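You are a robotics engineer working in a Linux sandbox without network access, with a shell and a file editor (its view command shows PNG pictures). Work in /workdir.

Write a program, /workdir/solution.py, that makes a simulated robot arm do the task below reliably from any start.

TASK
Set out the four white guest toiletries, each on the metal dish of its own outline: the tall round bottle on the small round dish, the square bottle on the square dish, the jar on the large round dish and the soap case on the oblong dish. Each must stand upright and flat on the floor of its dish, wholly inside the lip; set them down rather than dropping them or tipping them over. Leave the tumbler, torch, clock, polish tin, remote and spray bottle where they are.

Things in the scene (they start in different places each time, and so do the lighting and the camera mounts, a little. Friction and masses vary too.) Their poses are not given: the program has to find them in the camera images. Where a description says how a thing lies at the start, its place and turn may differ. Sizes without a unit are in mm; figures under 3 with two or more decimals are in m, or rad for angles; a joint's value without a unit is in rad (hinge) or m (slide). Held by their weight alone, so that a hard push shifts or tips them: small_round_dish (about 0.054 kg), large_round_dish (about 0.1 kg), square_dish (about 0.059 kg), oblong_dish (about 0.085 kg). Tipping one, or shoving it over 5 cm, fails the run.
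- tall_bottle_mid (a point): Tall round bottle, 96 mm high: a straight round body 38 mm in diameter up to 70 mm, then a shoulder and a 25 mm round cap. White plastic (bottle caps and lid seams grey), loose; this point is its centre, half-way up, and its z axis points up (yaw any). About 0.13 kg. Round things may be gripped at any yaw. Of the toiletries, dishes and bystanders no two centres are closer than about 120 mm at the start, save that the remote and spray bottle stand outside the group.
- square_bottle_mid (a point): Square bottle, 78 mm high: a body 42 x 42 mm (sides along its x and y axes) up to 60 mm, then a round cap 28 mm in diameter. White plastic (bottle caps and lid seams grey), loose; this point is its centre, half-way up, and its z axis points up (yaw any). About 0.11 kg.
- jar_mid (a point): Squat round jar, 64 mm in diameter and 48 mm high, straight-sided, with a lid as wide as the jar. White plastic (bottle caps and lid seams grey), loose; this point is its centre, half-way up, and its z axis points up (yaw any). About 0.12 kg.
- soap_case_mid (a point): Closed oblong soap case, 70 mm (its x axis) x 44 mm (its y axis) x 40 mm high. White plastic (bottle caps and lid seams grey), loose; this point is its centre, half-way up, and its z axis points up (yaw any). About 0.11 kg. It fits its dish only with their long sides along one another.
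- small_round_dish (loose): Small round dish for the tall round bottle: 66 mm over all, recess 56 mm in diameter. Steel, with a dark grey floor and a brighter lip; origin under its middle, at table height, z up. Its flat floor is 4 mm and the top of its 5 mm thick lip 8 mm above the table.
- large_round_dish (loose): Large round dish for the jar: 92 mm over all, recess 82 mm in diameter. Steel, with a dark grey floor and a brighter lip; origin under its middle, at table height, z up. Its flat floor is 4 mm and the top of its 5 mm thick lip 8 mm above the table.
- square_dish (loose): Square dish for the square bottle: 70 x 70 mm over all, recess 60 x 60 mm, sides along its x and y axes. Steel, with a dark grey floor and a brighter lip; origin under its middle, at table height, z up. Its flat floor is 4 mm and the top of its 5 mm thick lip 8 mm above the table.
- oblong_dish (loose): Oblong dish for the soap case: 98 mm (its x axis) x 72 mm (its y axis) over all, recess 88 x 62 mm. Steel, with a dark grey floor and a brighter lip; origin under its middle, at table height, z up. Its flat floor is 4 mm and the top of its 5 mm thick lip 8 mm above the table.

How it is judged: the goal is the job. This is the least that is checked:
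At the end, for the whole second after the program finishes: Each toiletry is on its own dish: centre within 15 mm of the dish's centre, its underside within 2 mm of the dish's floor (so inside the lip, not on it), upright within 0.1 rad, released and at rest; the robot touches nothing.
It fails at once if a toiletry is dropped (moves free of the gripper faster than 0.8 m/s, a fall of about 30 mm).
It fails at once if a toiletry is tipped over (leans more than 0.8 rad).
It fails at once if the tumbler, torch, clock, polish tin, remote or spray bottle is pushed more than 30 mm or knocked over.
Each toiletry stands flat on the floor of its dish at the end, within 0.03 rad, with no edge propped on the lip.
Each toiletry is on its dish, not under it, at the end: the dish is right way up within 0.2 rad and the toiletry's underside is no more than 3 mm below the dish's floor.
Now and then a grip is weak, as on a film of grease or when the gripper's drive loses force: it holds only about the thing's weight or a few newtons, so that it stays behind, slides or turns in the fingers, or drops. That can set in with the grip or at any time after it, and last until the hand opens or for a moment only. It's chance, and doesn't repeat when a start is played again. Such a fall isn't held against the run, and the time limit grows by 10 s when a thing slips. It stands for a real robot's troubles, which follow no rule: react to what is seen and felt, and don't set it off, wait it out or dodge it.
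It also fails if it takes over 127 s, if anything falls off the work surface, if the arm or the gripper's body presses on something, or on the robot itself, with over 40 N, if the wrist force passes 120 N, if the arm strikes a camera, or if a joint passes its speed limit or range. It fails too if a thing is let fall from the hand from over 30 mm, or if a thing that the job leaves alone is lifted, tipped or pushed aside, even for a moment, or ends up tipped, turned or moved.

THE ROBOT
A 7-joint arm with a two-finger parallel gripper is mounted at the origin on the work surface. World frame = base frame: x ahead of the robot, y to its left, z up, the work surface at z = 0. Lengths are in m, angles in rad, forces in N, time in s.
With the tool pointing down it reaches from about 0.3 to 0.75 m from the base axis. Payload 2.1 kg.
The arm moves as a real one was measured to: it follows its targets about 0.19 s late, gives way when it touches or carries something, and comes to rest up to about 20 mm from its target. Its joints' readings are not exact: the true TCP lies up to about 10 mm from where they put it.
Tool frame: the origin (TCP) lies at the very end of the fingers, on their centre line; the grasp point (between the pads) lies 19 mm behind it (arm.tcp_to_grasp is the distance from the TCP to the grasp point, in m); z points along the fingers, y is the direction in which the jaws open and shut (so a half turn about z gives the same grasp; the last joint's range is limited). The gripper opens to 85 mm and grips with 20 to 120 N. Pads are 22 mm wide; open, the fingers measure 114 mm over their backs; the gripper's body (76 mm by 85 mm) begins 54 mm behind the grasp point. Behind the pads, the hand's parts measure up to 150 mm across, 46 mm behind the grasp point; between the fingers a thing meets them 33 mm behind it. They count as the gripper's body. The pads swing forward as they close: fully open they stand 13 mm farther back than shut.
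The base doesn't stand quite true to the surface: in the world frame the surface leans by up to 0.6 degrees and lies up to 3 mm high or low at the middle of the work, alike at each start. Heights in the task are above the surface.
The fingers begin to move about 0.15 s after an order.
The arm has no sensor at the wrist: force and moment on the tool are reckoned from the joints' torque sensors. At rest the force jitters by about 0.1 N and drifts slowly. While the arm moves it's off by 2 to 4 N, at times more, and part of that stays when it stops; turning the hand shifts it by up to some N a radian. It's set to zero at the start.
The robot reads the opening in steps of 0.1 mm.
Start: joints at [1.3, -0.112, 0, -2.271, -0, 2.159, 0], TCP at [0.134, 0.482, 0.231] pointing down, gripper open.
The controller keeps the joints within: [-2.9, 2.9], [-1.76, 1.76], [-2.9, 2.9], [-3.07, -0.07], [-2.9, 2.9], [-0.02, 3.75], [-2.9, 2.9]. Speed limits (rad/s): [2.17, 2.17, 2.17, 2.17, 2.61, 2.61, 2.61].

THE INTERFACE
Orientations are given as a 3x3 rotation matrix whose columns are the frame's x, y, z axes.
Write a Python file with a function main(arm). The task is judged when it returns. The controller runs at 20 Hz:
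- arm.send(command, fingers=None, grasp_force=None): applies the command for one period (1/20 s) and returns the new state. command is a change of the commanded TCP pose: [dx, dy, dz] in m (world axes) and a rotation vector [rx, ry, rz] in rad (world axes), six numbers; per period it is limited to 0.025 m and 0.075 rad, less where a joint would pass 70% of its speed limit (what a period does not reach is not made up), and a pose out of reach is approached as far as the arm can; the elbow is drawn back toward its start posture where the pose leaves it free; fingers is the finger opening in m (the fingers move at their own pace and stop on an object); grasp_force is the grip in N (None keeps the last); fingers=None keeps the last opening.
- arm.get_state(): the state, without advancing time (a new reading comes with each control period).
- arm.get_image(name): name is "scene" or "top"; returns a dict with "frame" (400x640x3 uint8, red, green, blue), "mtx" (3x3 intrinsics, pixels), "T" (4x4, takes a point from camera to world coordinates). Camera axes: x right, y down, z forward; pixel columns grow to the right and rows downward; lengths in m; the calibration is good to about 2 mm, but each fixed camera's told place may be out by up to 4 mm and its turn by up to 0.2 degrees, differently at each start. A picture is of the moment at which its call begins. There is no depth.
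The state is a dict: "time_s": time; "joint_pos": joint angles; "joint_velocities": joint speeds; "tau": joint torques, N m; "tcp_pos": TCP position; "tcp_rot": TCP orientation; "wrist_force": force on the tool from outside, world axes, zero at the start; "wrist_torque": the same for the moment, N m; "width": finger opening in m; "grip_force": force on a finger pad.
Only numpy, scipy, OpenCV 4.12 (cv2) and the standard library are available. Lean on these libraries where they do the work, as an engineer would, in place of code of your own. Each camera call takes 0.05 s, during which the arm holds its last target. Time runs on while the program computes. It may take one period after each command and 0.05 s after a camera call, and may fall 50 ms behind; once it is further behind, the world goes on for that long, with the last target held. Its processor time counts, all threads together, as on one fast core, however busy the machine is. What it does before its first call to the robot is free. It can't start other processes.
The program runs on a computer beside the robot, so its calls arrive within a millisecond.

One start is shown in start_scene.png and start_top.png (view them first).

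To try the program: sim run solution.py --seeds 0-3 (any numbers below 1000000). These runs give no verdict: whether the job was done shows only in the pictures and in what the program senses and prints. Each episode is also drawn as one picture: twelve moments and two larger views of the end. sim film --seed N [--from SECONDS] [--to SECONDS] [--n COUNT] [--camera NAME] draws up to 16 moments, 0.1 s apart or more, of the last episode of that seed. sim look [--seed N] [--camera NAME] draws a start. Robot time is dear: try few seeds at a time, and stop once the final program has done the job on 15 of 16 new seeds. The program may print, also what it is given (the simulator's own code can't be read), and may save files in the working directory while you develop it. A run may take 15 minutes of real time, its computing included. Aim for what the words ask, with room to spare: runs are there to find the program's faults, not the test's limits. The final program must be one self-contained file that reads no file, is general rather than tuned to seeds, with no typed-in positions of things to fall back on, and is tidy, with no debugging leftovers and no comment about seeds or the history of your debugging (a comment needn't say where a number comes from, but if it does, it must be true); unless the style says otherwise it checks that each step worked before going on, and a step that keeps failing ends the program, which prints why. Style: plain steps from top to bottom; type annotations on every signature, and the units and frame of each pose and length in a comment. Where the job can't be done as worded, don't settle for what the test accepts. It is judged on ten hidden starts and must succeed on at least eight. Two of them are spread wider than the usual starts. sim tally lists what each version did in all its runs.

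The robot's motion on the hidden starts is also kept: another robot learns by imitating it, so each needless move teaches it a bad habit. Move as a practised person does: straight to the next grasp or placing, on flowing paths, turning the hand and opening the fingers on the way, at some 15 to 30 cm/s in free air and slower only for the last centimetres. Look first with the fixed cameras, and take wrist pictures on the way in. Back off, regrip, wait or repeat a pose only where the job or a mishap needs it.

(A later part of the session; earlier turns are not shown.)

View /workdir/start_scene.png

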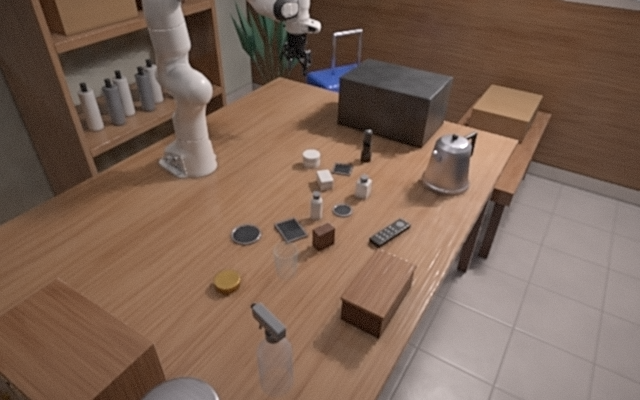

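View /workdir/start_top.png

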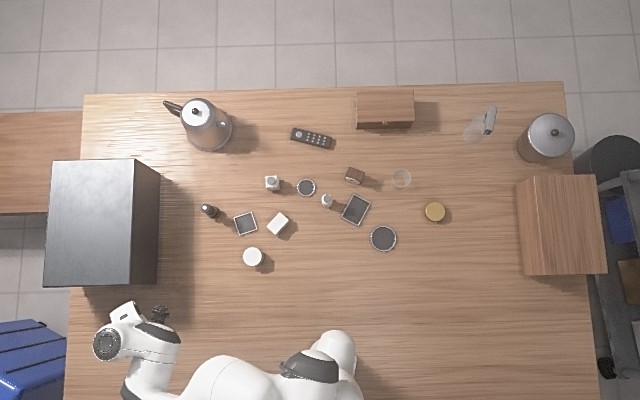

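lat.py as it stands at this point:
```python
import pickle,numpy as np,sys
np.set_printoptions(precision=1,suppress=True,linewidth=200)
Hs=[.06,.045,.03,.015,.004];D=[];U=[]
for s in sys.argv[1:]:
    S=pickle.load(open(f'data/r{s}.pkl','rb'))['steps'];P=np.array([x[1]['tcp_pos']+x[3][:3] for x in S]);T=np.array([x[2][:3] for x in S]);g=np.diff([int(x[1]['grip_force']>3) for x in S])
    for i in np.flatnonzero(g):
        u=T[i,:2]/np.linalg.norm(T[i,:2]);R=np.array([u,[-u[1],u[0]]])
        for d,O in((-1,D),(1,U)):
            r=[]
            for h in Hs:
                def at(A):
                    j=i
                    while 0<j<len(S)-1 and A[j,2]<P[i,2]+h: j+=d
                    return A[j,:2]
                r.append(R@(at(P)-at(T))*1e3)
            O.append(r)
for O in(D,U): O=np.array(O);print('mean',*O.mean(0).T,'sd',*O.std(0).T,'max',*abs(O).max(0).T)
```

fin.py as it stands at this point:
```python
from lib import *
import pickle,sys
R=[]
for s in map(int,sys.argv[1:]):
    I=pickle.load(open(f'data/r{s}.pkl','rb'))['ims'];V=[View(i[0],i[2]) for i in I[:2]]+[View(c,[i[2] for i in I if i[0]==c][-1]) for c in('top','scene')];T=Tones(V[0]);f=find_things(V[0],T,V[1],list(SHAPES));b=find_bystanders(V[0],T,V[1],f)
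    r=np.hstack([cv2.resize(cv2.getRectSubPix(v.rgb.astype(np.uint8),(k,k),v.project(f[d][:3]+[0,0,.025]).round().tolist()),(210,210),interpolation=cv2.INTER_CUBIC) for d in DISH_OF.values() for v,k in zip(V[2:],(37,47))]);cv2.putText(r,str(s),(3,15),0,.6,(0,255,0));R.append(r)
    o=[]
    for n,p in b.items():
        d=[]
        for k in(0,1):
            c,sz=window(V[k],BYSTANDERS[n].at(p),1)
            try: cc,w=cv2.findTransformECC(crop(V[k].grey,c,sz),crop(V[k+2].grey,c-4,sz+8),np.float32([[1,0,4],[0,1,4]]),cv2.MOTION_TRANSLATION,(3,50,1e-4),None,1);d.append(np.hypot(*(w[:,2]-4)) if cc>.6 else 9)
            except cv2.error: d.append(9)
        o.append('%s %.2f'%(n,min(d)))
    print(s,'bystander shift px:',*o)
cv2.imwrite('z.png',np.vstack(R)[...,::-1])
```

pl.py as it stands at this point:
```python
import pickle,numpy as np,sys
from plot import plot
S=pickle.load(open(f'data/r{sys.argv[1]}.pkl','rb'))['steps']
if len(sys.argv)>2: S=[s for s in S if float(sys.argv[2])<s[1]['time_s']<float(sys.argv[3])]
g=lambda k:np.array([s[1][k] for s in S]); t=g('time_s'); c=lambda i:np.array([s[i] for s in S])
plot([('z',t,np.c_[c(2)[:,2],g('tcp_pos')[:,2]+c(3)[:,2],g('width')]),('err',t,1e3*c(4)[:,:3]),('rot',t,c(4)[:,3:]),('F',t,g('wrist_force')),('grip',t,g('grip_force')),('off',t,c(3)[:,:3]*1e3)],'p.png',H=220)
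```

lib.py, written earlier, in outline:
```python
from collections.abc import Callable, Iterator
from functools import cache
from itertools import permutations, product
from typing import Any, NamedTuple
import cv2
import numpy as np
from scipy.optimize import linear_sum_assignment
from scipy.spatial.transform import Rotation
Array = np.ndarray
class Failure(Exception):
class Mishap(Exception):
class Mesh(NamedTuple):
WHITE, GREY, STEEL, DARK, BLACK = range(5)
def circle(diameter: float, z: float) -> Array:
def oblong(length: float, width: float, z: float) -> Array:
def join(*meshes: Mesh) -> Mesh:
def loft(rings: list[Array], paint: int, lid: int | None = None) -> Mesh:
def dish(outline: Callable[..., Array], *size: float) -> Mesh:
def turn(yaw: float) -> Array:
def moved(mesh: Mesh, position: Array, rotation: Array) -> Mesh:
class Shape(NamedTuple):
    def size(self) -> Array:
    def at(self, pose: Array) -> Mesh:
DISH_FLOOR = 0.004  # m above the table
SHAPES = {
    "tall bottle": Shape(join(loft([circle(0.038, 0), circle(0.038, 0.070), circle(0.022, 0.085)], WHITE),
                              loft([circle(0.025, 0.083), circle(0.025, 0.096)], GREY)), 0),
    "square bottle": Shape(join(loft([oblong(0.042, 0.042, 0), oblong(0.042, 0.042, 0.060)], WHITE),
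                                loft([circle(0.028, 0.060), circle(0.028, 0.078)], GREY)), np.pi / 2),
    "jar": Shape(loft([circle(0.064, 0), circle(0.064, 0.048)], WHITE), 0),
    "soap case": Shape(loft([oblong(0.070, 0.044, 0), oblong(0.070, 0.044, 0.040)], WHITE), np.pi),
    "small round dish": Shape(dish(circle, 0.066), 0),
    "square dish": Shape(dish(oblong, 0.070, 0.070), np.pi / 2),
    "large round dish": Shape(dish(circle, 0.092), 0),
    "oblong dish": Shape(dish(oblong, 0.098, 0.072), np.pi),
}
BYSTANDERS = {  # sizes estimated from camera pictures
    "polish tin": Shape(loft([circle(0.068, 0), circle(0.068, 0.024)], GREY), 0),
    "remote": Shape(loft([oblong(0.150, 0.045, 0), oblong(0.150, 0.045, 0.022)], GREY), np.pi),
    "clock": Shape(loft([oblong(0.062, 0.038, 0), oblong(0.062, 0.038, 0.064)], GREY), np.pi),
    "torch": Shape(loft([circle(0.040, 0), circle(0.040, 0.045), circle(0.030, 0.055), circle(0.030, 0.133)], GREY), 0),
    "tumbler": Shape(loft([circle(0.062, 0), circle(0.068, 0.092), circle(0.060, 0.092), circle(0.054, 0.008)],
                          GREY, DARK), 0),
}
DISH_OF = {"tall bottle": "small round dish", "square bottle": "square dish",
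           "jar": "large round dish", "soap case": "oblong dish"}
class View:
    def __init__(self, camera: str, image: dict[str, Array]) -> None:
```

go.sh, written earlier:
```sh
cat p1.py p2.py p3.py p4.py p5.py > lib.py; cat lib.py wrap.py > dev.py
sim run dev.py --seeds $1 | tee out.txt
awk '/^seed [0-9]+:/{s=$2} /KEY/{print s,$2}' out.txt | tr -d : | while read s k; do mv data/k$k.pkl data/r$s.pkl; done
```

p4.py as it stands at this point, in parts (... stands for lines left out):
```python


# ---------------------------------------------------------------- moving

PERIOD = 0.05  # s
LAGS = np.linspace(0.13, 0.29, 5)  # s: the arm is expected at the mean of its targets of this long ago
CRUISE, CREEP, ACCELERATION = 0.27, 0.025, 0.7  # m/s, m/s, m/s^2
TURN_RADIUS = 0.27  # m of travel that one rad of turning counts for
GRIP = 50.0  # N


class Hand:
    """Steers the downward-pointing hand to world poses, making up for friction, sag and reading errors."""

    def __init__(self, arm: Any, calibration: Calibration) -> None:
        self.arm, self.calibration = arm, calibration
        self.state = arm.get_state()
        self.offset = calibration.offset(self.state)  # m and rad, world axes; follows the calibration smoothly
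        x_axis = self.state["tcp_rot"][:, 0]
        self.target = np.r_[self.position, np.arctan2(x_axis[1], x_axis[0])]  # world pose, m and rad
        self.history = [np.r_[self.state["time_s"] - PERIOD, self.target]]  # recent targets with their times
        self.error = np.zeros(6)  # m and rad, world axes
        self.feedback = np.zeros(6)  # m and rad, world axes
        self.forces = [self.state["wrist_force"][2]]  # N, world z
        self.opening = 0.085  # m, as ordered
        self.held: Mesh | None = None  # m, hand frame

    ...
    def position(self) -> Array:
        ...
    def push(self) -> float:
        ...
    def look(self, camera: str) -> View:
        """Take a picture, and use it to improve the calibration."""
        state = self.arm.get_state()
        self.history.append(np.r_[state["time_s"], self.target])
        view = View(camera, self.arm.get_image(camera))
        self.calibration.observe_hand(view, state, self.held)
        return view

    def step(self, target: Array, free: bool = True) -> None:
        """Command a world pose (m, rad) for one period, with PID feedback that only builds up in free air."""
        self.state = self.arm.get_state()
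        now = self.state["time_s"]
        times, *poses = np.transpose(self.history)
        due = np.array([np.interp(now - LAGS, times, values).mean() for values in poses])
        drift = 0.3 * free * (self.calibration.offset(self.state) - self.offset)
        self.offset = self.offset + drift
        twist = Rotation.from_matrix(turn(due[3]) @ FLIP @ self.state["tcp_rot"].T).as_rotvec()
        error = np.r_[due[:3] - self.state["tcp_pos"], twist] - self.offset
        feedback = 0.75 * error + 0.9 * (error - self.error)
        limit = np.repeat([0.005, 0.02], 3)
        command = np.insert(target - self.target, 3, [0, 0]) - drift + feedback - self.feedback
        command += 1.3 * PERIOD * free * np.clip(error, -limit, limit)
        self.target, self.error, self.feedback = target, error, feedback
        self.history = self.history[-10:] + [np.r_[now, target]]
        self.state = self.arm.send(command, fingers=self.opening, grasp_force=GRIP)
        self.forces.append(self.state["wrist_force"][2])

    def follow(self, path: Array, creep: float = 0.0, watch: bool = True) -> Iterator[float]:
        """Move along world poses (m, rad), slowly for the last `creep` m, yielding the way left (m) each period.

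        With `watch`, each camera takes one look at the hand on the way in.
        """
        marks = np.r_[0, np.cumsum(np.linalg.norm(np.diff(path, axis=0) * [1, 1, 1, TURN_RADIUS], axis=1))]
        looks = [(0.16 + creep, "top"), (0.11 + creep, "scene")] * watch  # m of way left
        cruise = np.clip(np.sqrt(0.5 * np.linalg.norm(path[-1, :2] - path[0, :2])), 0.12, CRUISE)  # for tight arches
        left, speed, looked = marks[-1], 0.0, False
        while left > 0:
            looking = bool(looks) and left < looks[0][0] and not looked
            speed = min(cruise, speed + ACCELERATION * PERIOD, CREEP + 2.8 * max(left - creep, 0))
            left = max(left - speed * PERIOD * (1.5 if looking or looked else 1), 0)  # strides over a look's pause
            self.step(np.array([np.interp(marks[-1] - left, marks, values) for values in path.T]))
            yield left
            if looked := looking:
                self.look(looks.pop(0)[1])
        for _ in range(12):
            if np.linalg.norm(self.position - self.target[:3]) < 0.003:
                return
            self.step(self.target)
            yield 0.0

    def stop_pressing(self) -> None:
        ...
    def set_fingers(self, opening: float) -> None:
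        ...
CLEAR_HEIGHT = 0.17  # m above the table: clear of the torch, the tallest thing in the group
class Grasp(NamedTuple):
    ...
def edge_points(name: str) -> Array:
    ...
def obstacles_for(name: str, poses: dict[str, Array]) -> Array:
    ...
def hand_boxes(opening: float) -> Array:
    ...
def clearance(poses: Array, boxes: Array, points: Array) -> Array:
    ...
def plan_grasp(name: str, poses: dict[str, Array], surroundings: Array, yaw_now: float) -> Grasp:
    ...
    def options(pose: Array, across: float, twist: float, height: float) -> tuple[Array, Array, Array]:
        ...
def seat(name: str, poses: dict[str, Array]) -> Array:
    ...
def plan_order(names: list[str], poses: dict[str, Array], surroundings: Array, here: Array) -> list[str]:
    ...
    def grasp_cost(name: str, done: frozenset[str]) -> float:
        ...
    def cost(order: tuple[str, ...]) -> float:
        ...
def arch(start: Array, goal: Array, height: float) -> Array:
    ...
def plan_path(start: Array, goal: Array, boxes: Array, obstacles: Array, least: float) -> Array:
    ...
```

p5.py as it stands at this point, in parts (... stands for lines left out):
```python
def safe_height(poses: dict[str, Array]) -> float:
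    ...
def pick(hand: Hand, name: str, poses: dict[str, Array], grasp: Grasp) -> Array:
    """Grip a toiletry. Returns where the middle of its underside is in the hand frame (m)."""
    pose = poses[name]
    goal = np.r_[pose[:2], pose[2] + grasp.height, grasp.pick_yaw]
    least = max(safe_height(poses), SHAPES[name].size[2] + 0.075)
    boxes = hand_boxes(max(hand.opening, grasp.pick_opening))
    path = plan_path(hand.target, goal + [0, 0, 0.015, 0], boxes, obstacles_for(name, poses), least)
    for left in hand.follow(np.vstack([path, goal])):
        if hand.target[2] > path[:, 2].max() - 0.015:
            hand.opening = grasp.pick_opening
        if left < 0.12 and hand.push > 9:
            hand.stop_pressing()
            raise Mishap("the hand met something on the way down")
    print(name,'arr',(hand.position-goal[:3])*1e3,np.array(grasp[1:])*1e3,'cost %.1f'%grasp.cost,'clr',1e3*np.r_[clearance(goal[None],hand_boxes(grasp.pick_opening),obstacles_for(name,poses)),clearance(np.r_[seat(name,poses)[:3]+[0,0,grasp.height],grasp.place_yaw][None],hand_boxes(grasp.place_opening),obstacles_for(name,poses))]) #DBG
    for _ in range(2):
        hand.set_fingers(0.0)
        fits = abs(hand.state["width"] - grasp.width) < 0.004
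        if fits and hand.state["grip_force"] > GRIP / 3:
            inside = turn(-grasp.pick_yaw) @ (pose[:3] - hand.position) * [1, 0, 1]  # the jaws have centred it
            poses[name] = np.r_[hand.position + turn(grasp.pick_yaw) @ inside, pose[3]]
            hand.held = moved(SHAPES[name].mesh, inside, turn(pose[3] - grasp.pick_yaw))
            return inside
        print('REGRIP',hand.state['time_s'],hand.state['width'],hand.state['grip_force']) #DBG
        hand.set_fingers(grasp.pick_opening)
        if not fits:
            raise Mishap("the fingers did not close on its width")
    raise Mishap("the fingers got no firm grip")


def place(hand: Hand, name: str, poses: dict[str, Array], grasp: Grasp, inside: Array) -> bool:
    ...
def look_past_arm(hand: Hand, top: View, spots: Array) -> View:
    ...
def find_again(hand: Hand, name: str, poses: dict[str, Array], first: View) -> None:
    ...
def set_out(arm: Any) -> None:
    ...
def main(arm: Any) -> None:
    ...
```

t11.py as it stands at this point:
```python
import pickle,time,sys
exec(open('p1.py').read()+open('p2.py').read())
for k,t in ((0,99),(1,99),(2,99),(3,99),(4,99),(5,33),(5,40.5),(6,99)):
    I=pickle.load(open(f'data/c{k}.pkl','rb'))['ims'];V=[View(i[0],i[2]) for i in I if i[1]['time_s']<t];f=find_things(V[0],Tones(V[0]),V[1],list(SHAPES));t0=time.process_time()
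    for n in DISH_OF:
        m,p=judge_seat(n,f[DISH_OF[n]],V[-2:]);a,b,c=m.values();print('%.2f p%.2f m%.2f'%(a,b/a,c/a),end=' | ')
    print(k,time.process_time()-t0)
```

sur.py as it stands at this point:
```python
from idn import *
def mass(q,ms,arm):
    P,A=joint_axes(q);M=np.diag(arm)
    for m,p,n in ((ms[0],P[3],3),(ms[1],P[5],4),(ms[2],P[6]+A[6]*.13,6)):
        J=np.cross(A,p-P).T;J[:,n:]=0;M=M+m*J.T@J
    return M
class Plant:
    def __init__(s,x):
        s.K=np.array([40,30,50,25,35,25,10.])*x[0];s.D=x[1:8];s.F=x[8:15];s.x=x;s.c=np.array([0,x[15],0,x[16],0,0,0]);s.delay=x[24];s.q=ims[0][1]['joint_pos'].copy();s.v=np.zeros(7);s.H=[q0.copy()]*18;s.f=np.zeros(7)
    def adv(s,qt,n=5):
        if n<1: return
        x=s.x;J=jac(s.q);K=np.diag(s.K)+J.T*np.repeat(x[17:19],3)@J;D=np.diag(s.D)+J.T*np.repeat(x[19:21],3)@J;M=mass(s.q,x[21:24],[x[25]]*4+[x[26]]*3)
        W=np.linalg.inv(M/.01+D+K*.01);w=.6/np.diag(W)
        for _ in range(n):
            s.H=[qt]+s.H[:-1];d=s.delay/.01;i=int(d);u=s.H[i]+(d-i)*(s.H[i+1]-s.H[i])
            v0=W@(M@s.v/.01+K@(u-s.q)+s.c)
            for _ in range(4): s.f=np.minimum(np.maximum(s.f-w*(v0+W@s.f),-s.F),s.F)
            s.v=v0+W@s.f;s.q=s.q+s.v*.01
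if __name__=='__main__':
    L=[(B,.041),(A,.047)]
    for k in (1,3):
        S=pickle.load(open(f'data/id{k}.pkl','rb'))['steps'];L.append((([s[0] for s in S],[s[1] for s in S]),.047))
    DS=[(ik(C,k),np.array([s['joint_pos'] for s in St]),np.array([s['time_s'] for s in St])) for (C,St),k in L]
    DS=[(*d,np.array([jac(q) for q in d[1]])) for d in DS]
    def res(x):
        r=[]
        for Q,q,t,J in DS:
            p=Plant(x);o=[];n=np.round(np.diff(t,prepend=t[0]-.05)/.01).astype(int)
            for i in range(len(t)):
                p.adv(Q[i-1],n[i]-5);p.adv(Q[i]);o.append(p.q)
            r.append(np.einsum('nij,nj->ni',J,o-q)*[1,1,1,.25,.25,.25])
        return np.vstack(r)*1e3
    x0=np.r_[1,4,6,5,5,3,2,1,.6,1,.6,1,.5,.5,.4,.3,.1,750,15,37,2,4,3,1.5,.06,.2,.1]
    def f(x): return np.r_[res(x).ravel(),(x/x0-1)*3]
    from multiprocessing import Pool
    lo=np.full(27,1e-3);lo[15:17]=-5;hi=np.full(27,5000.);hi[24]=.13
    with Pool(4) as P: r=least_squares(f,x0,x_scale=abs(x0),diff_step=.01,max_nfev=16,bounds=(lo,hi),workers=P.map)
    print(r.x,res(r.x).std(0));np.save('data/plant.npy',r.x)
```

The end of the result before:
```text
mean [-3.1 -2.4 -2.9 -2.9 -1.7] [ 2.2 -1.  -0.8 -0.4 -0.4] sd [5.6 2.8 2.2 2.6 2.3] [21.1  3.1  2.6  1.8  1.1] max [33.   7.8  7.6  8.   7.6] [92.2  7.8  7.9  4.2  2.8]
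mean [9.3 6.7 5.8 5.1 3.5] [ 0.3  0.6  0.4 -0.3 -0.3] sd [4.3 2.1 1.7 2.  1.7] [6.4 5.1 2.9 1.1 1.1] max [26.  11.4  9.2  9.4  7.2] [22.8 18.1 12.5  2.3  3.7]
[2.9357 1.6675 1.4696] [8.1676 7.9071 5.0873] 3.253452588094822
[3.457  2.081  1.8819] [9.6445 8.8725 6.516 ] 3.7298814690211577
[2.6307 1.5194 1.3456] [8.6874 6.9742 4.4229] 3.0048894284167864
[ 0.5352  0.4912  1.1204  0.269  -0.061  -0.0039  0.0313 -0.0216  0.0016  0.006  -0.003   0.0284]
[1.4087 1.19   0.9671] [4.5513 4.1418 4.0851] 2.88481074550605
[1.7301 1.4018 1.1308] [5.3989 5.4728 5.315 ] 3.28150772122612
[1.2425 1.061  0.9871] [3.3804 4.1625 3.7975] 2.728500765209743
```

```bash
cd /workdir; python3 - <<'E'
s=open('p4.py').read()
s=s.replace("np.linspace(0.13, 0.29, 5)","np.linspace(0.185, 0.345, 5)")
s=s.replace("GRIP = 50.0  # N\n","""GRIP = 50.0  # N
# Each joint's target is led by this time (s) and angle (rad) while it moves, so that all joints keep in step.
LEAD_TIME = np.array([-0.06, 0, -0.06, 0.03, 0, -0.02, 0])
LEAD_ANGLE = np.array([0.0015, 0.006, 0.0015, -0.002, 0, 0.027, 0.010])
""")
s=s.replace('''        self.feedback = np.zeros(6)  # m and rad, world axes
''','''        self.lead = np.zeros(7)  # rad, per joint
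        self.correction = np.zeros(6)  # m and rad, world axes
''')
a=s.index("        feedback = 0.75");b=s.index("        self.history = self.history[-10:]")
s=s[:a]+'''        move = np.insert(target - self.target, 3, [0, 0])
        points, axes = joint_axes(self.state["joint_pos"])
        jacobian = np.c_[np.cross(axes, self.state["tcp_pos"] - points), axes].T
        speeds = np.linalg.pinv(jacobian) @ move / (PERIOD * stride)
        self.lead += 0.5 * (LEAD_TIME * speeds + LEAD_ANGLE * np.tanh(speeds / 0.04) - self.lead) * free
        correction = 0.55 * error + 1.05 * (error - self.error) + jacobian @ self.lead
        limit = np.repeat([0.005, 0.02], 3)
        command = move - drift + correction - self.correction + 0.7 * PERIOD * free * np.clip(error, -limit, limit)
        self.target, self.error, self.correction = target, error, correction
'''+s[b:]
s=s.replace("free: bool = True) -> None:","free: bool = True, stride: float = 1.0) -> None:").replace('''for one period, with PID feedback that only builds up in free air."""''','''for one period, with joint leads and PID feedback.

        Corrections only build up while the hand is `free`. `stride` is how many periods' travel the step covers.
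        """''')
s=s.replace('''            left = max(left - speed * PERIOD * (1.5 if looking or looked else 1), 0)  # strides over a look's pause
''','''            stride = 1.5 if looking or looked else 1.0  # bridges the pause of a look
            left = max(left - speed * PERIOD * stride, 0)
''').replace("in path.T]))\n","in path.T]), stride=stride)\n")
open('p4.py','w').write(s)
s=open('p5.py').read()
s=s.replace("    for left in hand.follow(np.vstack([path, goal])):","    tight = grasp.pick_opening - grasp.width < 0.018\n    for left in hand.follow(np.vstack([path, goal]), creep=0.012 * tight):")
open('p5.py','w').write(s)
E
bash go.sh 6 | grep -v drawn; bash go.sh 10-13 | grep -v drawn; python3 lat.py 6 10 11 12 13; python3 fin.py 6 10 11 12 13; python3 pl.py 6
```

View /workdir/p.png

View /workdir/z.png

```text
seed 6: ran (33.78 s, 1.38 s of it while the program computed)
  peaks (forces smoothed over 0.04 s; joint_speed as a share of its limit): {'wrist_N': 10.34, 'joint_speed': 0.42}
  printed:
    square bottle arr [ 1.1 -0.5  2. ] [  42.    32.  1436.4   70.  1116.5   70. ] cost 0.6 clr [100. 100.]
       touch True t 6.6 [ 0.1 -0.8 -0.4] top 0.060 w 0.0411
    tall bottle arr [-1.3 -1.6  1.4] [ 38.   50.  981.7  66.  981.7  66. ] cost 0.3 clr [32.6 49. ]
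       touch True t 13.1 [-0.4  0.3  0.4] top 0.080 w 0.0361
    jar arr [-2.3  0.   2.3] [ 64.  11. 589.  85. 589.  85.] cost 1.7 clr [20.5 25.4]
       touch True t 20.8 [-0.7  1.2 -0. ] top 0.180 w 0.0629
    soap case arr [-3.4  1.8  2.4] [  70.    11.  1488.4   85.  1034.    85. ] cost 5.9 clr [20.  50.3]
       touch True t 29.5 [-0.2  1.5 -3.1] top 0.180 w 0.0690
    FINAL tall bottle [1.1 3.6 0. ] True [1.0, 1.07, 2.42]
    FINAL square bottle [  -6.3   -4.7 -100.3] True [1.0, 0.98, 1.42]
    FINAL jar [1.6 4.9 0. ] True [1.0, 1.6, 3.27]
    FINAL soap case [-2.4 -2.9  4.9] True [1.0, 0.99, 1.84]
    All four toiletries stand on their dishes.
    KEY 922391 t 32.4
1 run
seed 10: ran (32.44 s, 1.24 s of it while the program computed)
  peaks (forces smoothed over 0.04 s; joint_speed as a share of its limit): {'wrist_N': 9.88, 'joint_speed': 0.4}
  printed:
    jar arr [-1.9 -1.8  1.5] [ 64.   11.  981.7  85.  981.7  85. ] cost 1.7 clr [19.5 28. ]
       touch True t 7.6 [-0.7  0.2 -0.5] top 0.100 w 0.0629
    soap case arr [-2.1 -0.7  2. ] [  44.    11.  1006.4   72.  -746.7   72. ] cost 2.0 clr [19.4 31.5]
       touch True t 14.2 [ 2.  -0.  -0.3] top 0.060 w 0.0432
    tall bottle arr [-0.8 -0.3  2.3] [  38.    50.  -785.4   66.  -785.4   66. ] cost 0.0 clr [72.7 75.2]
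       touch True t 20.0 [ 1.1 -1.3 -1.4] top 0.060 w 0.0361
    square bottle arr [-1.8  1.9  1.2] [  42.    32.  -138.6   70.   311.1   70. ] cost 1.0 clr [ 89.1 100. ]
       touch True t 27.9 [2.1 0.5 1.5] top 0.060 w 0.0411
    FINAL tall bottle [ 1.  -2.6  0. ] True [1.0, 1.32, 2.1]
    FINAL square bottle [ 7.7  5.3 33.4] True [1.0, 1.02, 1.85]
    FINAL jar [-0.2  2.8  0. ] True [1.0, 1.1, 2.31]
    FINAL soap case [-1.3  4.1  3.1] True [1.0, 1.09, 2.17]
    All four toiletries stand on their dishes.
    KEY 941646 t 31.1
seed 11: ran (32.56 s, 1.26 s of it while the program computed)
  peaks (forces smoothed over 0.04 s; joint_speed as a share of its limit): {'wrist_N': 8.24, 'joint_speed': 0.36}
  printed:
    soap case arr [-0.8 -1.4  2. ] [  44.    11.   741.8   72.  -667.    72. ] cost 1.9 clr [21.3 41.2]
       touch True t 8.8 [-1.5 -0.3 -2.6] top 0.060 w 0.0434
    jar arr [-2.   1.7  1.5] [  64.   11. -589.   85. -589.   85.] cost 1.3 clr [27.3 37.4]
       touch True t 15.1 [ 0.  -0.2 -0.9] top 0.100 w 0.0629
    tall bottle arr [-1.9 -1.   2.1] [  38.   50. -589.   66. -589.   66.] cost 0.0 clr [35.  51.2]
       touch True t 21.0 [ 0.6 -0.2 -3.5] top 0.060 w 0.0365
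    square bottle arr [-0.9 -0.7  2.6] [  42.    32.  -610.5   70.  -659.8   70. ] cost 0.2 clr [78.  43.7]
       touch True t 28.2 [-0.7  0.8 -2.1] top 0.100 w 0.0413
    FINAL tall bottle [ 4.6 -0.8  0. ] True [1.0, 1.09, 1.87]
    FINAL square bottle [  1.4   2.7 104.1] True [1.0, 1.0, 1.5]
    FINAL jar [ 0.1 -0.5  0. ] True [1.0, 1.13, 2.24]
    FINAL soap case [ -1.   -1.2 -10.3] True [1.0, 1.36, 3.89]
    All four toiletries stand on their dishes.
    KEY 918690 t 31.3
seed 12: ran (33.76 s, 1.41 s of it while the program computed)
  peaks (forces smoothed over 0.04 s; joint_speed as a share of its limit): {'wrist_N': 8.33, 'joint_speed': 0.53}
  printed:
    square bottle arr [-0.4 -2.4  1.5] [  42.    32.    49.8   70.  -452.5   70. ] cost 1.5 clr [34.1 52.9]
       touch True t 7.5 [ 1.2 -1.4  3.6] top 0.180 w 0.0411
    soap case arr [-1.7 -1.2  1.9] [  44.    11.  1086.    72.   482.6   72. ] cost 1.9 clr [37.3 49. ]
       touch True t 14.7 [-1.9  1.3 -1.6] top 0.100 w 0.0432
    jar arr [-2.7  0.5  2. ] [ 64.   11.  392.7  85.  392.7  85. ] cost 1.3 clr [34.7 32. ]
       touch True t 20.1 [ 3.  -2.1 -3.2] top 0.060 w 0.0629
    tall bottle arr [ 0.5 -0.5  1.9] [ 38.   50.  392.7  66.  392.7  66. ] cost 0.2 clr [88. 35.]
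       touch True t 29.5 [ 1.6 -1.4 -3.4] top 0.180 w 0.0367
    FINAL tall bottle [ 0.1 -4.1  0. ] True [1.0, 1.32, 3.11]
    FINAL square bottle [-1.9  3.4 -7.4] False [1.0, 0.99, 1.53]
    FINAL jar [3.9 1.3 0. ] True [1.0, 1.15, 4.49]
    FINAL soap case [-4.8  4.6  5.4] True [1.0, 1.23, 2.4]
    All four toiletries stand on their dishes.
    KEY 926456 t 32.5
seed 13: ran (34.23 s, 1.27 s of it while the program computed)
  peaks (forces smoothed over 0.04 s; joint_speed as a share of its limit): {'wrist_N': 7.88, 'joint_speed': 0.53}
  printed:
    square bottle arr [ 0.7 -1.5  2. ] [  42.    32.  1111.1   70.   299.7   70. ] cost 1.4 clr [33.6 17.6]
       touch True t 8.5 [ 0.7 -2.9  2.8] top 0.180 w 0.0410
    tall bottle arr [-0.7 -0.3  2.5] [ 38.   50.  392.7  66.  392.7  66. ] cost 0.2 clr [20.6 38.6]
       touch True t 14.9 [ 1.4 -0.2  1.5] top 0.100 w 0.0359
    jar arr [-1.9 -0.9  3.3] [ 64.   11.  392.7  85.  392.7  85. ] cost 1.3 clr [62.5 84.9]
       touch True t 21.8 [0.4 1.6 1.5] top 0.100 w 0.0627
    soap case arr [-2.8  0.5  2.5] [  44.    11.  1275.3   72.   152.4   72. ] cost 2.1 clr [35.3 53.6]
       touch True t 29.8 [ 1.1  0.1 -1.8] top 0.120 w 0.0432
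    FINAL tall bottle [-6.8  3.9  0. ] True [1.0, 0.95, 1.67]
    FINAL square bottle [-2.7  3.5  2.7] False [1.0, 0.99, 2.13]
    FINAL jar [1.2 2.6 0. ] True [1.0, 1.25, 2.98]
    FINAL soap case [ 3.4  2.1 12.2] True [1.0, 1.03, 2.39]
    All four toiletries stand on their dishes.
    KEY 937863 t 32.9
4 run
mean [-1.7 -1.7 -1.2 -0.6 -0.4] [-3.9 -1.4 -1.1 -0.9 -0.8] sd [3.6 3.2 1.8 1.6 1.7] [15.3  2.7  3.6  1.8  1.3] max [12.9 10.8  4.6  3.9  3.9] [98.4  7.   7.   3.8  3.5]
mean [-5.5  3.1  2.3  0.8 -0.3] [-2.5  0.5  0.3 -0.  -0.2] sd [33.5  2.7  2.3  1.6  1.1] [36.5  3.7  3.3  1.5  1. ] max [162.2   8.7   7.5   4.4   2.4] [181.6  12.2   9.7   3.1   2.3]
6 bystander shift px: polish tin 0.14 remote 0.27 clock 0.43 torch 0.03 tumbler 0.20
10 bystander shift px: polish tin 0.03 remote 0.01 clock 0.01 torch 0.04 tumbler 0.02
11 bystander shift px: polish tin 0.07 remote 0.11 clock 0.01 torch 0.07 tumbler 0.56
12 bystander shift px: polish tin 0.04 remote 0.04 clock 0.03 torch 0.06 tumbler 0.23
13 bystander shift px: polish tin 0.04 remote 0.02 clock 0.02 torch 0.03 tumbler 0.06
```

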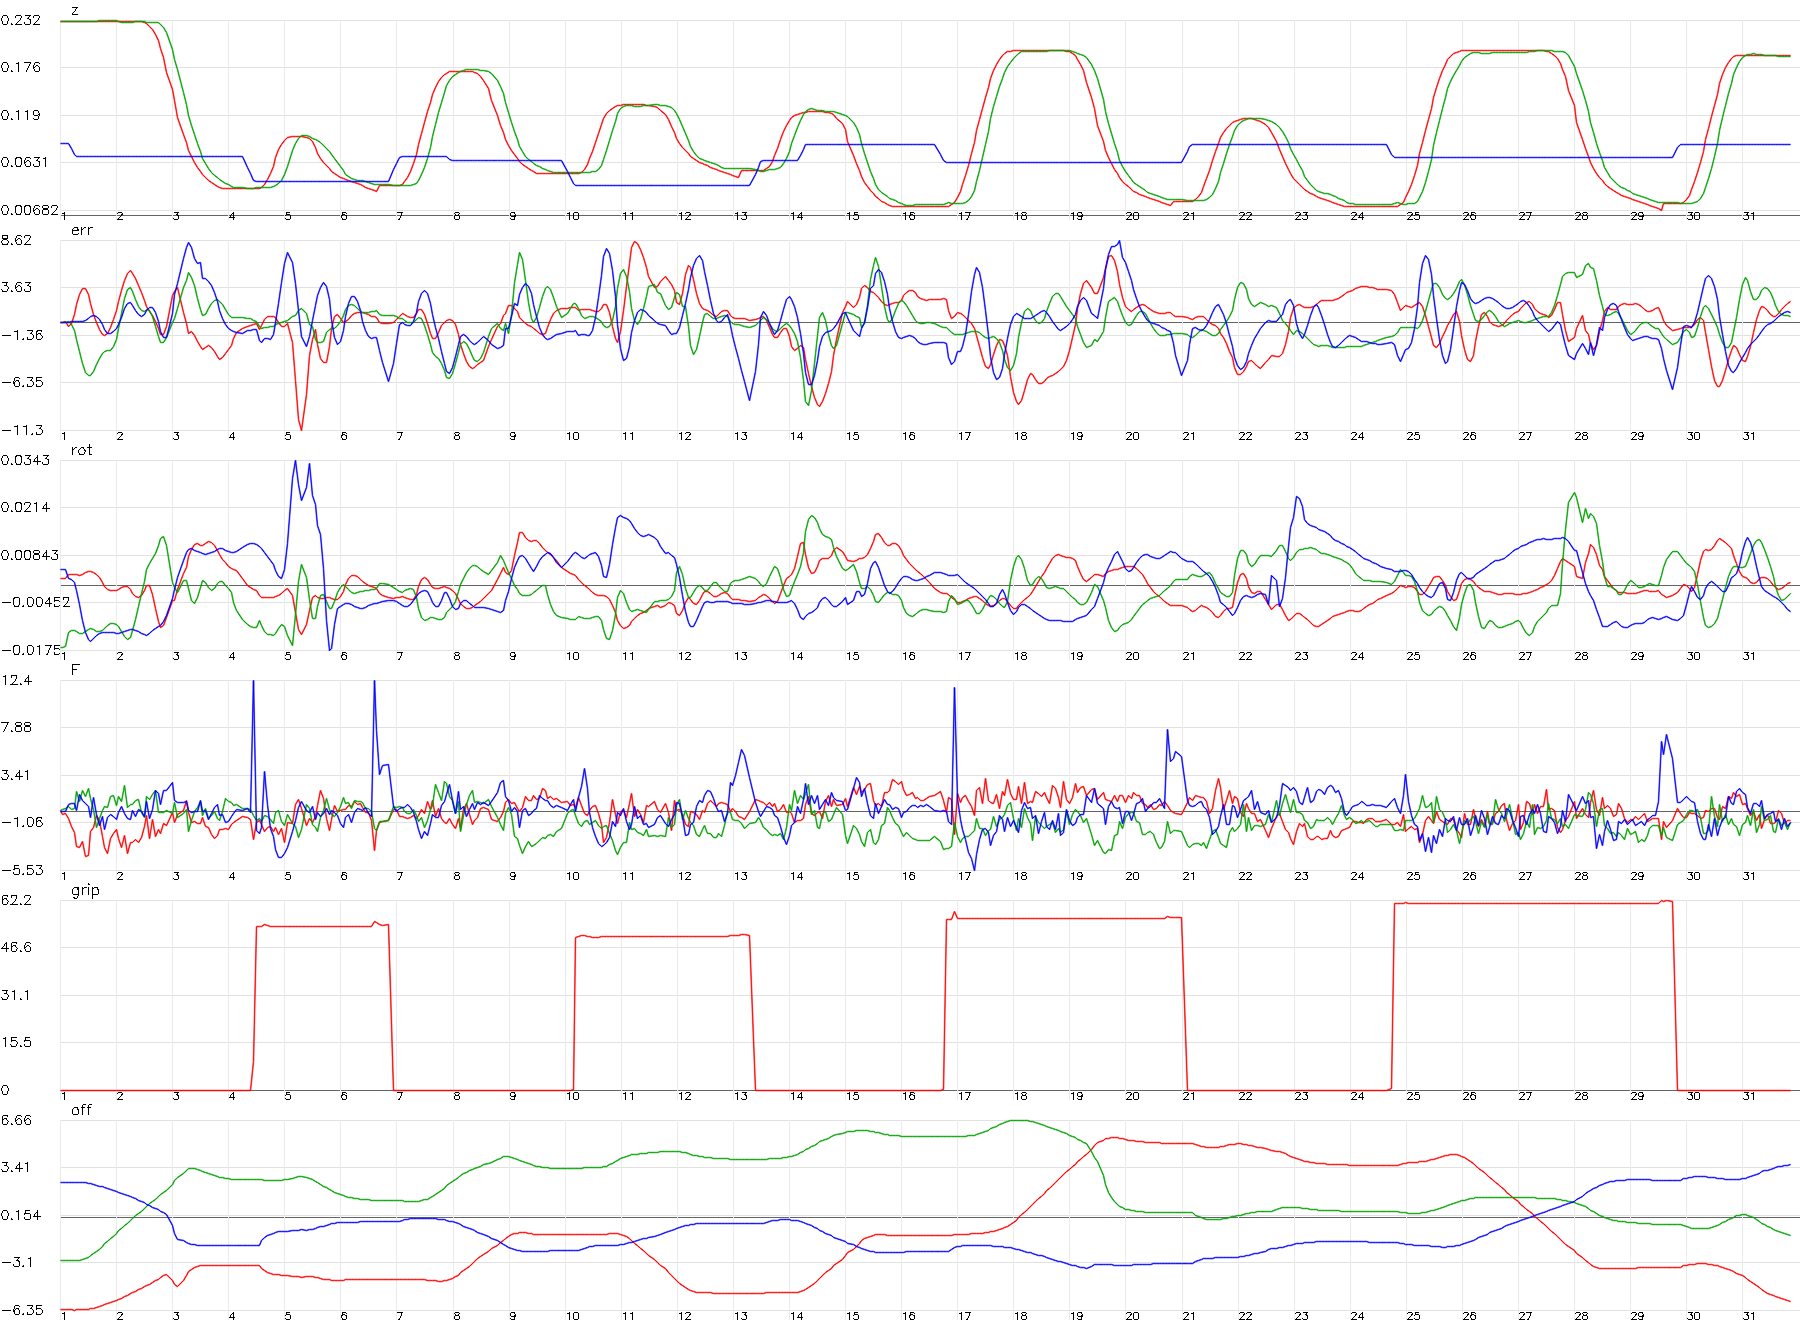

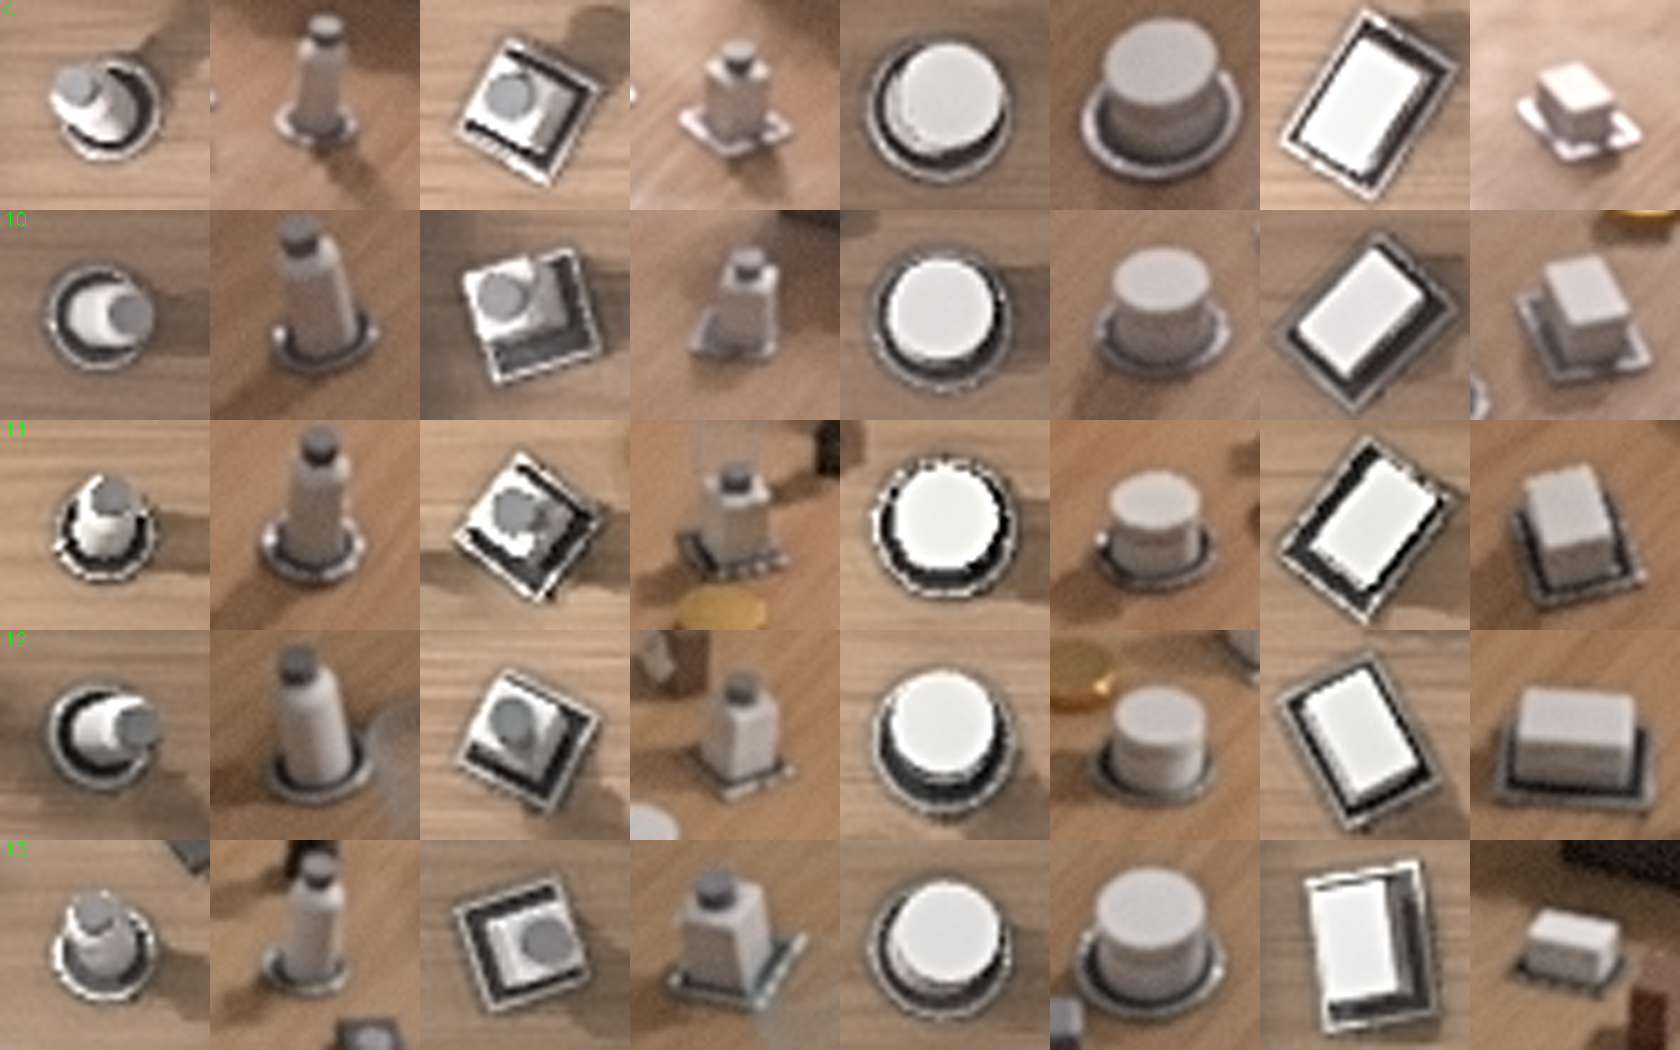

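```bash
cd /workdir; i=7; for s in 5 6 7 8 9 10 11 12 13; do cp data/r$s.pkl data/c$i.pkl; i=$((i+1)); done; cat > t12.py <<'E'
import pickle,time,sys
exec(open('p1.py').read()+open('p2.py').read()+open('p3.py').read())
np.set_printoptions(precision=1,suppress=True,linewidth=200)
ALL=[]
for k in [0,2,3,5,6]+list(range(7,16)):
    L=pickle.load(open(f'data/c{k}.pkl','rb'));V=[(View(n,im),st,h and Mesh(*h)) for n,st,im,h in L['ims'] if k!=5 or st['time_s']<33];S=[s[1] for s in L['steps'] if k!=5 or s[1]['time_s']<33]
    f=find_things(V[0][0],Tones(V[0][0]),V[1][0],list(SHAPES));c=Calibration(V[0][0]);O=[];ts=np.array([s['time_s'] for s in S]);Q=np.array([s['joint_pos'] for s in S]);B=[np.zeros(7)]
    for d in np.diff(Q,axis=0): B.append(np.clip(B[-1]+d/.003,-1,1))
    for n,p in f.items():
        m=len(c.equations);c.observe_thing(V[1][0],SHAPES[n],p)
        if len(c.equations)>m: O.append((n,V[1][0],None,p[:3]+[0,0,.75*SHAPES[n].size[2]],c.last[0],c.equations[-1],None))
    for v,st,h in V[2:]:
        m=len(c.equations);c.observe_hand(v,st,h)
        if len(c.equations)>m: O.append((v.camera,v,st,st['tcp_pos']-st['tcp_rot'][:,2]*(CAP if v.camera=='top' else KNUCKLES),c.last[0],c.equations[-1],B[abs(ts-st['time_s']).argmin()]))
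    R=[]
    for n,v,st,a,m,eq,b in O:
        W=np.linalg.inv(np.linalg.cholesky(m.covariance+.04*np.eye(2)));sl=lambda v:(v.project(a+1e-3*np.eye(3))-v.project(a)).T/1e-3;X={}
        def lens(v): u=v.project(a)-v.mtx[:2,2];return np.c_[u,u*(u@u)/v.mtx[0,0]**2]
        X['lens_'+v.camera]=lens(v)
        if st is None: X['lens_top']=-sl(v)[:,:2]@np.linalg.solve(sl(V[0][0])[:,:2],lens(V[0][0]));X['b_'+n]=np.eye(2)*1e3
        else:
            J=sl(v)@c.joint_effect(st['joint_pos'],a)[:,15:21];X['backlash']=J*b[:6];X['tau']=J*st['tau'][:6]/10;X['vel_'+n]=(J@st['joint_velocities'][:6])[:,None];X['h_'+n]=sl(v)[:,2:]
            A=joint_axes(st['joint_pos'])[1]
            if n=='top': X['capxy']=sl(v)@np.c_[np.cross(A[5],A[6]),A[5]]
            else: X['toolxy']=sl(v)@st['tcp_rot'][:,:2]
        R.append((n,eq,{k:W@x for k,x in X.items()},W,st and st['time_s']))
    ALL.append(R)
    g=np.diff([int(s['grip_force']>3) for s in S]);print(k,c.errors*1e3)
    for a,b in zip(np.flatnonzero(g>0)+1,np.flatnonzero(g<0)):
        A,Bs=S[a],S[b];pa=A['tcp_pos']+c.offset(A)[:3];n=min(DISH_OF,key=lambda n:np.linalg.norm(f[n][:2]-pa[:2]));ins=(A['tcp_rot']@FLIP).T@(f[n][:3]-pa);ins[1]=0
        RB=Bs['tcp_rot']@FLIP;pr=Bs['tcp_pos']+c.offset(Bs)[:3]+RB@ins;d=f[DISH_OF[n]];p,m=fit_pose(V[-2][0],SHAPES[n],d+[0,0,.004,0])
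        if n in('jar','soap case') or k==12: print('  ',n[:3],'meas',(p-d)[:2]*1e3,'pred',(pr-d[:3])*1e3,'err hand',RB.T@(p[:3]-pr)*1e3)
pickle.dump(ALL,open('data/all.pkl','wb'))
E
cat > t13.py <<'E'
import pickle,numpy as np
from lib import Calibration as C
np.set_printoptions(precision=2,suppress=True,linewidth=200)
ALL=pickle.load(open('data/all.pkl','rb'));dims={k:x.shape[1] for R in ALL for r in R for k,x in r[2].items()}
def fit(shared,per={},show=False):
    ex=lambda r,ks:np.hstack([np.zeros((2,0))]+[r[2].get(k,np.zeros((2,dims[k]))) for k in ks]);sp=np.r_[C.SPREAD,*[[s]*dims[k] for k,s in per.items()]];n=len(sp);A=[];y=[];kind=[];Ws=[]
    for i,R in enumerate(ALL):
        for r in R:
            a=np.zeros((2,n*len(ALL)));a[:,i*n:i*n+n]=np.c_[r[1][:,:-1],ex(r,per)]*sp;A.append(np.c_[a,r[1][:,12:22]*.02,ex(r,shared)*.03]);y.append(r[1][:,-1]);kind.append(r[0] if r[0] in('top','scene') else 'thing');Ws.append(np.linalg.inv(r[3]))
    A=np.vstack(A);y=np.concatenate(y);w=np.ones(len(y))
    for _ in range(10):
        H=A.T*w@A+np.eye(A.shape[1]);x=np.linalg.solve(H,A.T*w@y);e=(y-A@x).reshape(-1,2);w=np.repeat(1/(1+(e**2).sum(1)/4),2)
    px=np.linalg.norm(np.einsum('nij,nj->ni',Ws,e),axis=1);kind=np.array(kind);m=n*len(ALL)
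    print(shared if not show else '',per,'cost %.0f'%(4*np.log1p((e**2).sum(1)/4).sum()+x@x+np.linalg.slogdet(H)[1]),np.array([np.median(px[kind==k]) for k in('top','scene','thing')]),x[m+10:]*30 if not show else '')
    if show:
        print('usual',x[m:m+10]*20,'\nsd',(x[:m].reshape(-1,n)*sp).std(0)*1e3);j=m+10;sd=np.sqrt(np.diag(np.linalg.inv(H)))
        for k in shared: print(k,x[j:j+dims[k]]*30,'+-',sd[j:j+dims[k]]*30);j+=dims[k]
if __name__=='__main__':
  fit([])
  for k in dims: fit([k])
  for k in ('lens_top','lens_scene','backlash'): fit([],{k:.004})
  fit(list(dims),show=True)
E
python3 t12.py; python3 t13.py
```

```text
0 [ 2.1  1.3  0.4  0.2 -1.1  0.   0.4 -1.5  2.2  3.2  2.4  0.  -0.4  5.9 -3.8 -0.5  5.1  4.6  2.6 22.4  3.9  0. ]
   soa meas [-4.3  6.3] pred [0.5 3.7 2.9] err hand [-5.4  0.9  1.1]
   jar meas [-1.3  0.4] pred [-1.  -1.6  2. ] err hand [0.8 1.8 2. ]
2 [ 0.9  0.4  2.  -0.7 -2.9  0.1  0.8  0.7  1.5 -0.4  2.2 -1.2 -0.1  1.  -3.9  0.2  2.2  6.2  0.8 19.3  1.4 -0. ]
   soa meas [2.6 6.4] pred [4.6 4.9 3.2] err hand [0.6 2.4 0.8]
   jar meas [0.9 2.2] pred [-0.5  1.2  3.9] err hand [1.7 0.5 0.1]
3 [ 1.2 -0.3  2.7 -2.4  0.4 -0.3 -0.9 -0.2  1.1 -1.9 -1.6  0.9  0.5  3.7 -6.1  1.   2.1  5.9 -1.2 23.6  2.4 -0. ]
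   soa meas [5.8 1.5] pred [4.8 2.1 3.8] err hand [0.9 0.7 0.2]
   jar meas [1.5 1.3] pred [-1.2  0.1  2.1] err hand [2.9 0.1 1.9]
5 [-1.5  2.2 -2.5  3.5  0.6  0.3 -0.6 -1.3 -2.1  1.5 -0.5  0.1  0.3  4.4 -5.8 -0.5  2.8  6.5 -1.1 25.8  5.1  0. ]
   jar meas [-0.5  1.8] pred [-0.2  1.2  4. ] err hand [ 0.7 -0.1 -0. ]
   soa meas [0.8 0.3] pred [ 0.  -0.1  4.5] err hand [-0.   0.8 -0.5]
6 [-0.8  0.  -1.5 -1.2  1.4 -2.3  1.7 -1.9  2.6  1.3  1.9  2.5  0.7  5.9 -8.1  0.7  1.8  5.5 -1.9 23.8  6.4  0. ]
   jar meas [ 0.  -1.6] pred [ 1.  -1.9  3.4] err hand [-0.1  1.   0.6]
   soa meas [2.  0.2] pred [ 1.4 -2.1  5.7] err hand [-1.9  1.5 -1.6]
7 [-1.   1.3 -0.1 -0.5 -0.2 -1.8  0.2 -0.8  0.7 -0.3  0.5  1.6 -0.5  6.1 -6.2 -0.5  4.1  6.4 -2.1 33.2  5.5 -0. ]
   jar meas [2.3 0.2] pred [1.9 0.3 3.5] err hand [ 0.1 -0.3  0.5]
   soa meas [ 0.9 -0.4] pred [-1.1  2.1  3.9] err hand [-2.6 -1.8  0.1]
8 [-2.  -0.1  1.3 -2.6 -0.4  0.2 -0.3 -0.1 -0.3  0.1  0.3  0.5 -0.5  3.8 -5.6  2.6  3.1  5.   0.6 19.1  7.3 -0. ]
   jar meas [1.6 4.9] pred [0.4 1.3 3.5] err hand [3.  2.3 0.5]
   soa meas [-2.4 -2.9] pred [1.  1.9 1.9] err hand [-5.9  0.6  2.1]
9 [-2.3 -1.8 -0.4 -1.3 -1.   1.1  0.6 -1.4 -1.4  0.7  1.9 -0.4  1.2  5.  -8.1  0.9  3.1  6.7  0.5 21.6  7.6  0. ]
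   soa meas [2.8 1.1] pred [ 3.3 -2.8  3.2] err hand [-2.9  2.5  0.9]
   jar meas [ 0.1 -2. ] pred [ 0.3 -1.5  2. ] err hand [ 0.2 -0.6  2. ]
10 [-0.2 -1.   3.4 -0.6 -0.7  0.4  3.6 -1.  -2.2 -1.5 -1.3 -1.1  0.   6.8 -6.7  2.2  2.8  3.  -1.5 30.1  4.3 -0. ]
   jar meas [-1.3  1.7] pred [0.7 2.  2.1] err hand [-1.1  1.7  1.9]
   soa meas [-1.7 -2.2] pred [-0.2 -2.7  4.4] err hand [-1.4 -0.7 -0.4]
11 [ 3.2  0.2 -1.8 -0.  -1.7 -2.1 -0.2  1.1  0.7  2.2  0.7  1.8 -1.   5.8 -7.5  2.2  3.7  4.8  1.1 16.4  5.6  0. ]
   jar meas [1.8 0.5] pred [ 1.5 -0.6  3.3] err hand [1.1 0.3 0.7]
   soa meas [4.8 3.1] pred [3.4 0.7 5.1] err hand [ 2.1  1.7 -1.1]
12 [-0.2 -0.6  0.1 -0.4 -0.  -1.7  0.8  1.6 -1.2  1.6 -1.3  0.4 -1.3  5.4 -9.9  0.8  3.6  6.2  1.  27.   8.1  0. ]
   jar meas [-0.2  2.8] pred [1.6 0.6 2.3] err hand [0.8 2.7 1.7]
   soa meas [-1.3  4.1] pred [3.2 0.9 4.9] err hand [-5.5 -0.5 -0.9]
   tal meas [ 1.  -2.6] pred [ 0.4 -2.1  3.2] err hand [0.8 0.  0.8]
   squ meas [7.7 5.3] pred [4.7 1.8 6.6] err hand [ 3.9  2.3 -2.6]
13 [-2.6  0.5 -0.4 -1.5  0.8 -1.  -0.4 -1.6 -0.5 -1.7  2.2  1.9 -0.1  0.9 -6.7  0.2 -0.4  7.7 -1.9 19.5  4.4  0. ]
   soa meas [-1.  -1.2] pred [ 1.  -4.   3.4] err hand [-3.3  1.   0.6]
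   jar meas [ 0.1 -0.5] pred [ 0.3 -0.9  3. ] err hand [-0.4  0.2  1.1]
14 [ 0.4 -0.9 -1.2  2.6 -0.7 -1.3  2.7 -0.9 -4.   0.8 -1.3  1.1  0.1 -0.6 -8.3  2.6  4.   2.4 -2.5 27.4  6.9  0. ]
   soa meas [-4.8  4.6] pred [-3.3  2.4  2.9] err hand [-0.3  2.7  1.1]
   jar meas [3.9 1.3] pred [ 2.5 -0.2  2.2] err hand [1.9 0.9 1.8]
15 [ 0.4  1.1  2.3 -0.7 -1.2  0.8 -1.8 -0.3 -0.9 -0.2 -0.3  0.2  0.5  1.8 -6.1  1.3  2.3  5.3  0.3 25.7  4.8 -0. ]
   jar meas [1.2 2.6] pred [1.3 1.1 5.4] err hand [ 0.5  1.5 -1.4]
   soa meas [3.4 2.1] pred [1.8 0.4 2.3] err hand [2.  1.4 1.7]
[] {} cost 1905 [0.23 0.34 0.31] []
['lens_scene'] {} cost 1912 [0.23 0.32 0.29] [ 1.89 -9.86]
['lens_top'] {} cost 1915 [0.23 0.34 0.31] [ 1.11 -1.71]
['b_square bottle'] {} cost 1926 [0.23 0.34 0.29] [-0.01 -0.21]
['b_jar'] {} cost 1925 [0.23 0.34 0.26] [0.17 0.09]
['b_soap case'] {} cost 1916 [0.23 0.33 0.26] [0.19 0.29]
['b_small round dish'] {} cost 1927 [0.23 0.33 0.3 ] [0.   0.13]
['b_large round dish'] {} cost 1925 [0.23 0.33 0.29] [-0.18  0.08]
['b_oblong dish'] {} cost 1924 [0.23 0.33 0.29] [-0.15 -0.19]
['backlash'] {} cost 1953 [0.23 0.34 0.29] [-0.18 -0.42 -0.23 -0.19  0.48  0.04]
['tau'] {} cost 1939 [0.23 0.32 0.3 ] [-1.44  0.04  0.81 -1.1   3.83 -4.36]
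['vel_top'] {} cost 1900 [0.23 0.33 0.29] [-1.4]
['h_top'] {} cost 1910 [0.23 0.34 0.28] [1.39]
['capxy'] {} cost 1919 [0.24 0.32 0.3 ] [ 0.85 -0.14]
['vel_scene'] {} cost 1912 [0.23 0.33 0.31] [-0.6]
['h_scene'] {} cost 1911 [0.23 0.33 0.29] [-1.41]
['toolxy'] {} cost 1925 [0.23 0.33 0.31] [ 0.18 -0.05]
['b_tall bottle'] {} cost 1917 [0.23 0.33 0.28] [ 0.15 -0.43]
['b_square dish'] {} cost 1923 [0.23 0.33 0.29] [-0.27 -0.1 ]
[] {'lens_top': 0.004} cost 1919 [0.23 0.33 0.3 ] []
[] {'lens_scene': 0.004} cost 1916 [0.22 0.33 0.3 ] []
[] {'backlash': 0.004} cost 2115 [0.23 0.28 0.3 ] []
 {} cost 2193 [0.22 0.31 0.21] 
usual [-10.     8.62 -11.53   0.38   1.12   5.88  -1.6   24.86  11.22   0.  ] 
sd [1.53 1.02 1.73 1.58 1.2  1.27 1.34 1.   1.64 1.41 1.35 1.12 0.71 2.16 1.57 1.2  1.24 1.53 1.39 4.41 1.78 0.  ]
lens_scene [ 2.12 -5.95] +- [1.22 7.5 ]
lens_top [ 3.05 -2.18] +- [1.81 3.38]
b_square bottle [-0.37 -2.35] +- [0.32 2.32]
b_jar [-0.24 -2.09] +- [0.31 2.28]
b_soap case [-0.23 -1.88] +- [0.31 2.27]
b_small round dish [-0.36 -2.01] +- [0.31 2.22]
b_large round dish [-0.5 -2. ] +- [0.31 2.22]
b_oblong dish [-0.47 -2.26] +- [0.31 2.22]
backlash [-0.03 -0.29  0.06  0.02  0.47  0.52] +- [0.13 0.23 0.12 0.17 0.57 0.6 ]
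tau [ 0.08 -0.34 -0.42 -0.73  3.83 -6.91] +- [0.89 0.28 0.87 0.75 8.14 8.04]
vel_top [-1.52] +- [0.51]
h_top [-2.23] +- [2.43]
capxy [ 0.79 -0.29] +- [0.83 0.46]
vel_scene [-0.48] +- [0.63]
h_scene [-1.25] +- [1.25]
toolxy [ 0.18 -0.09] +- [0.19 0.16]
b_tall bottle [-0.21 -2.61] +- [0.32 2.36]
b_square dish [-0.58 -2.17] +- [0.31 2.22]
```

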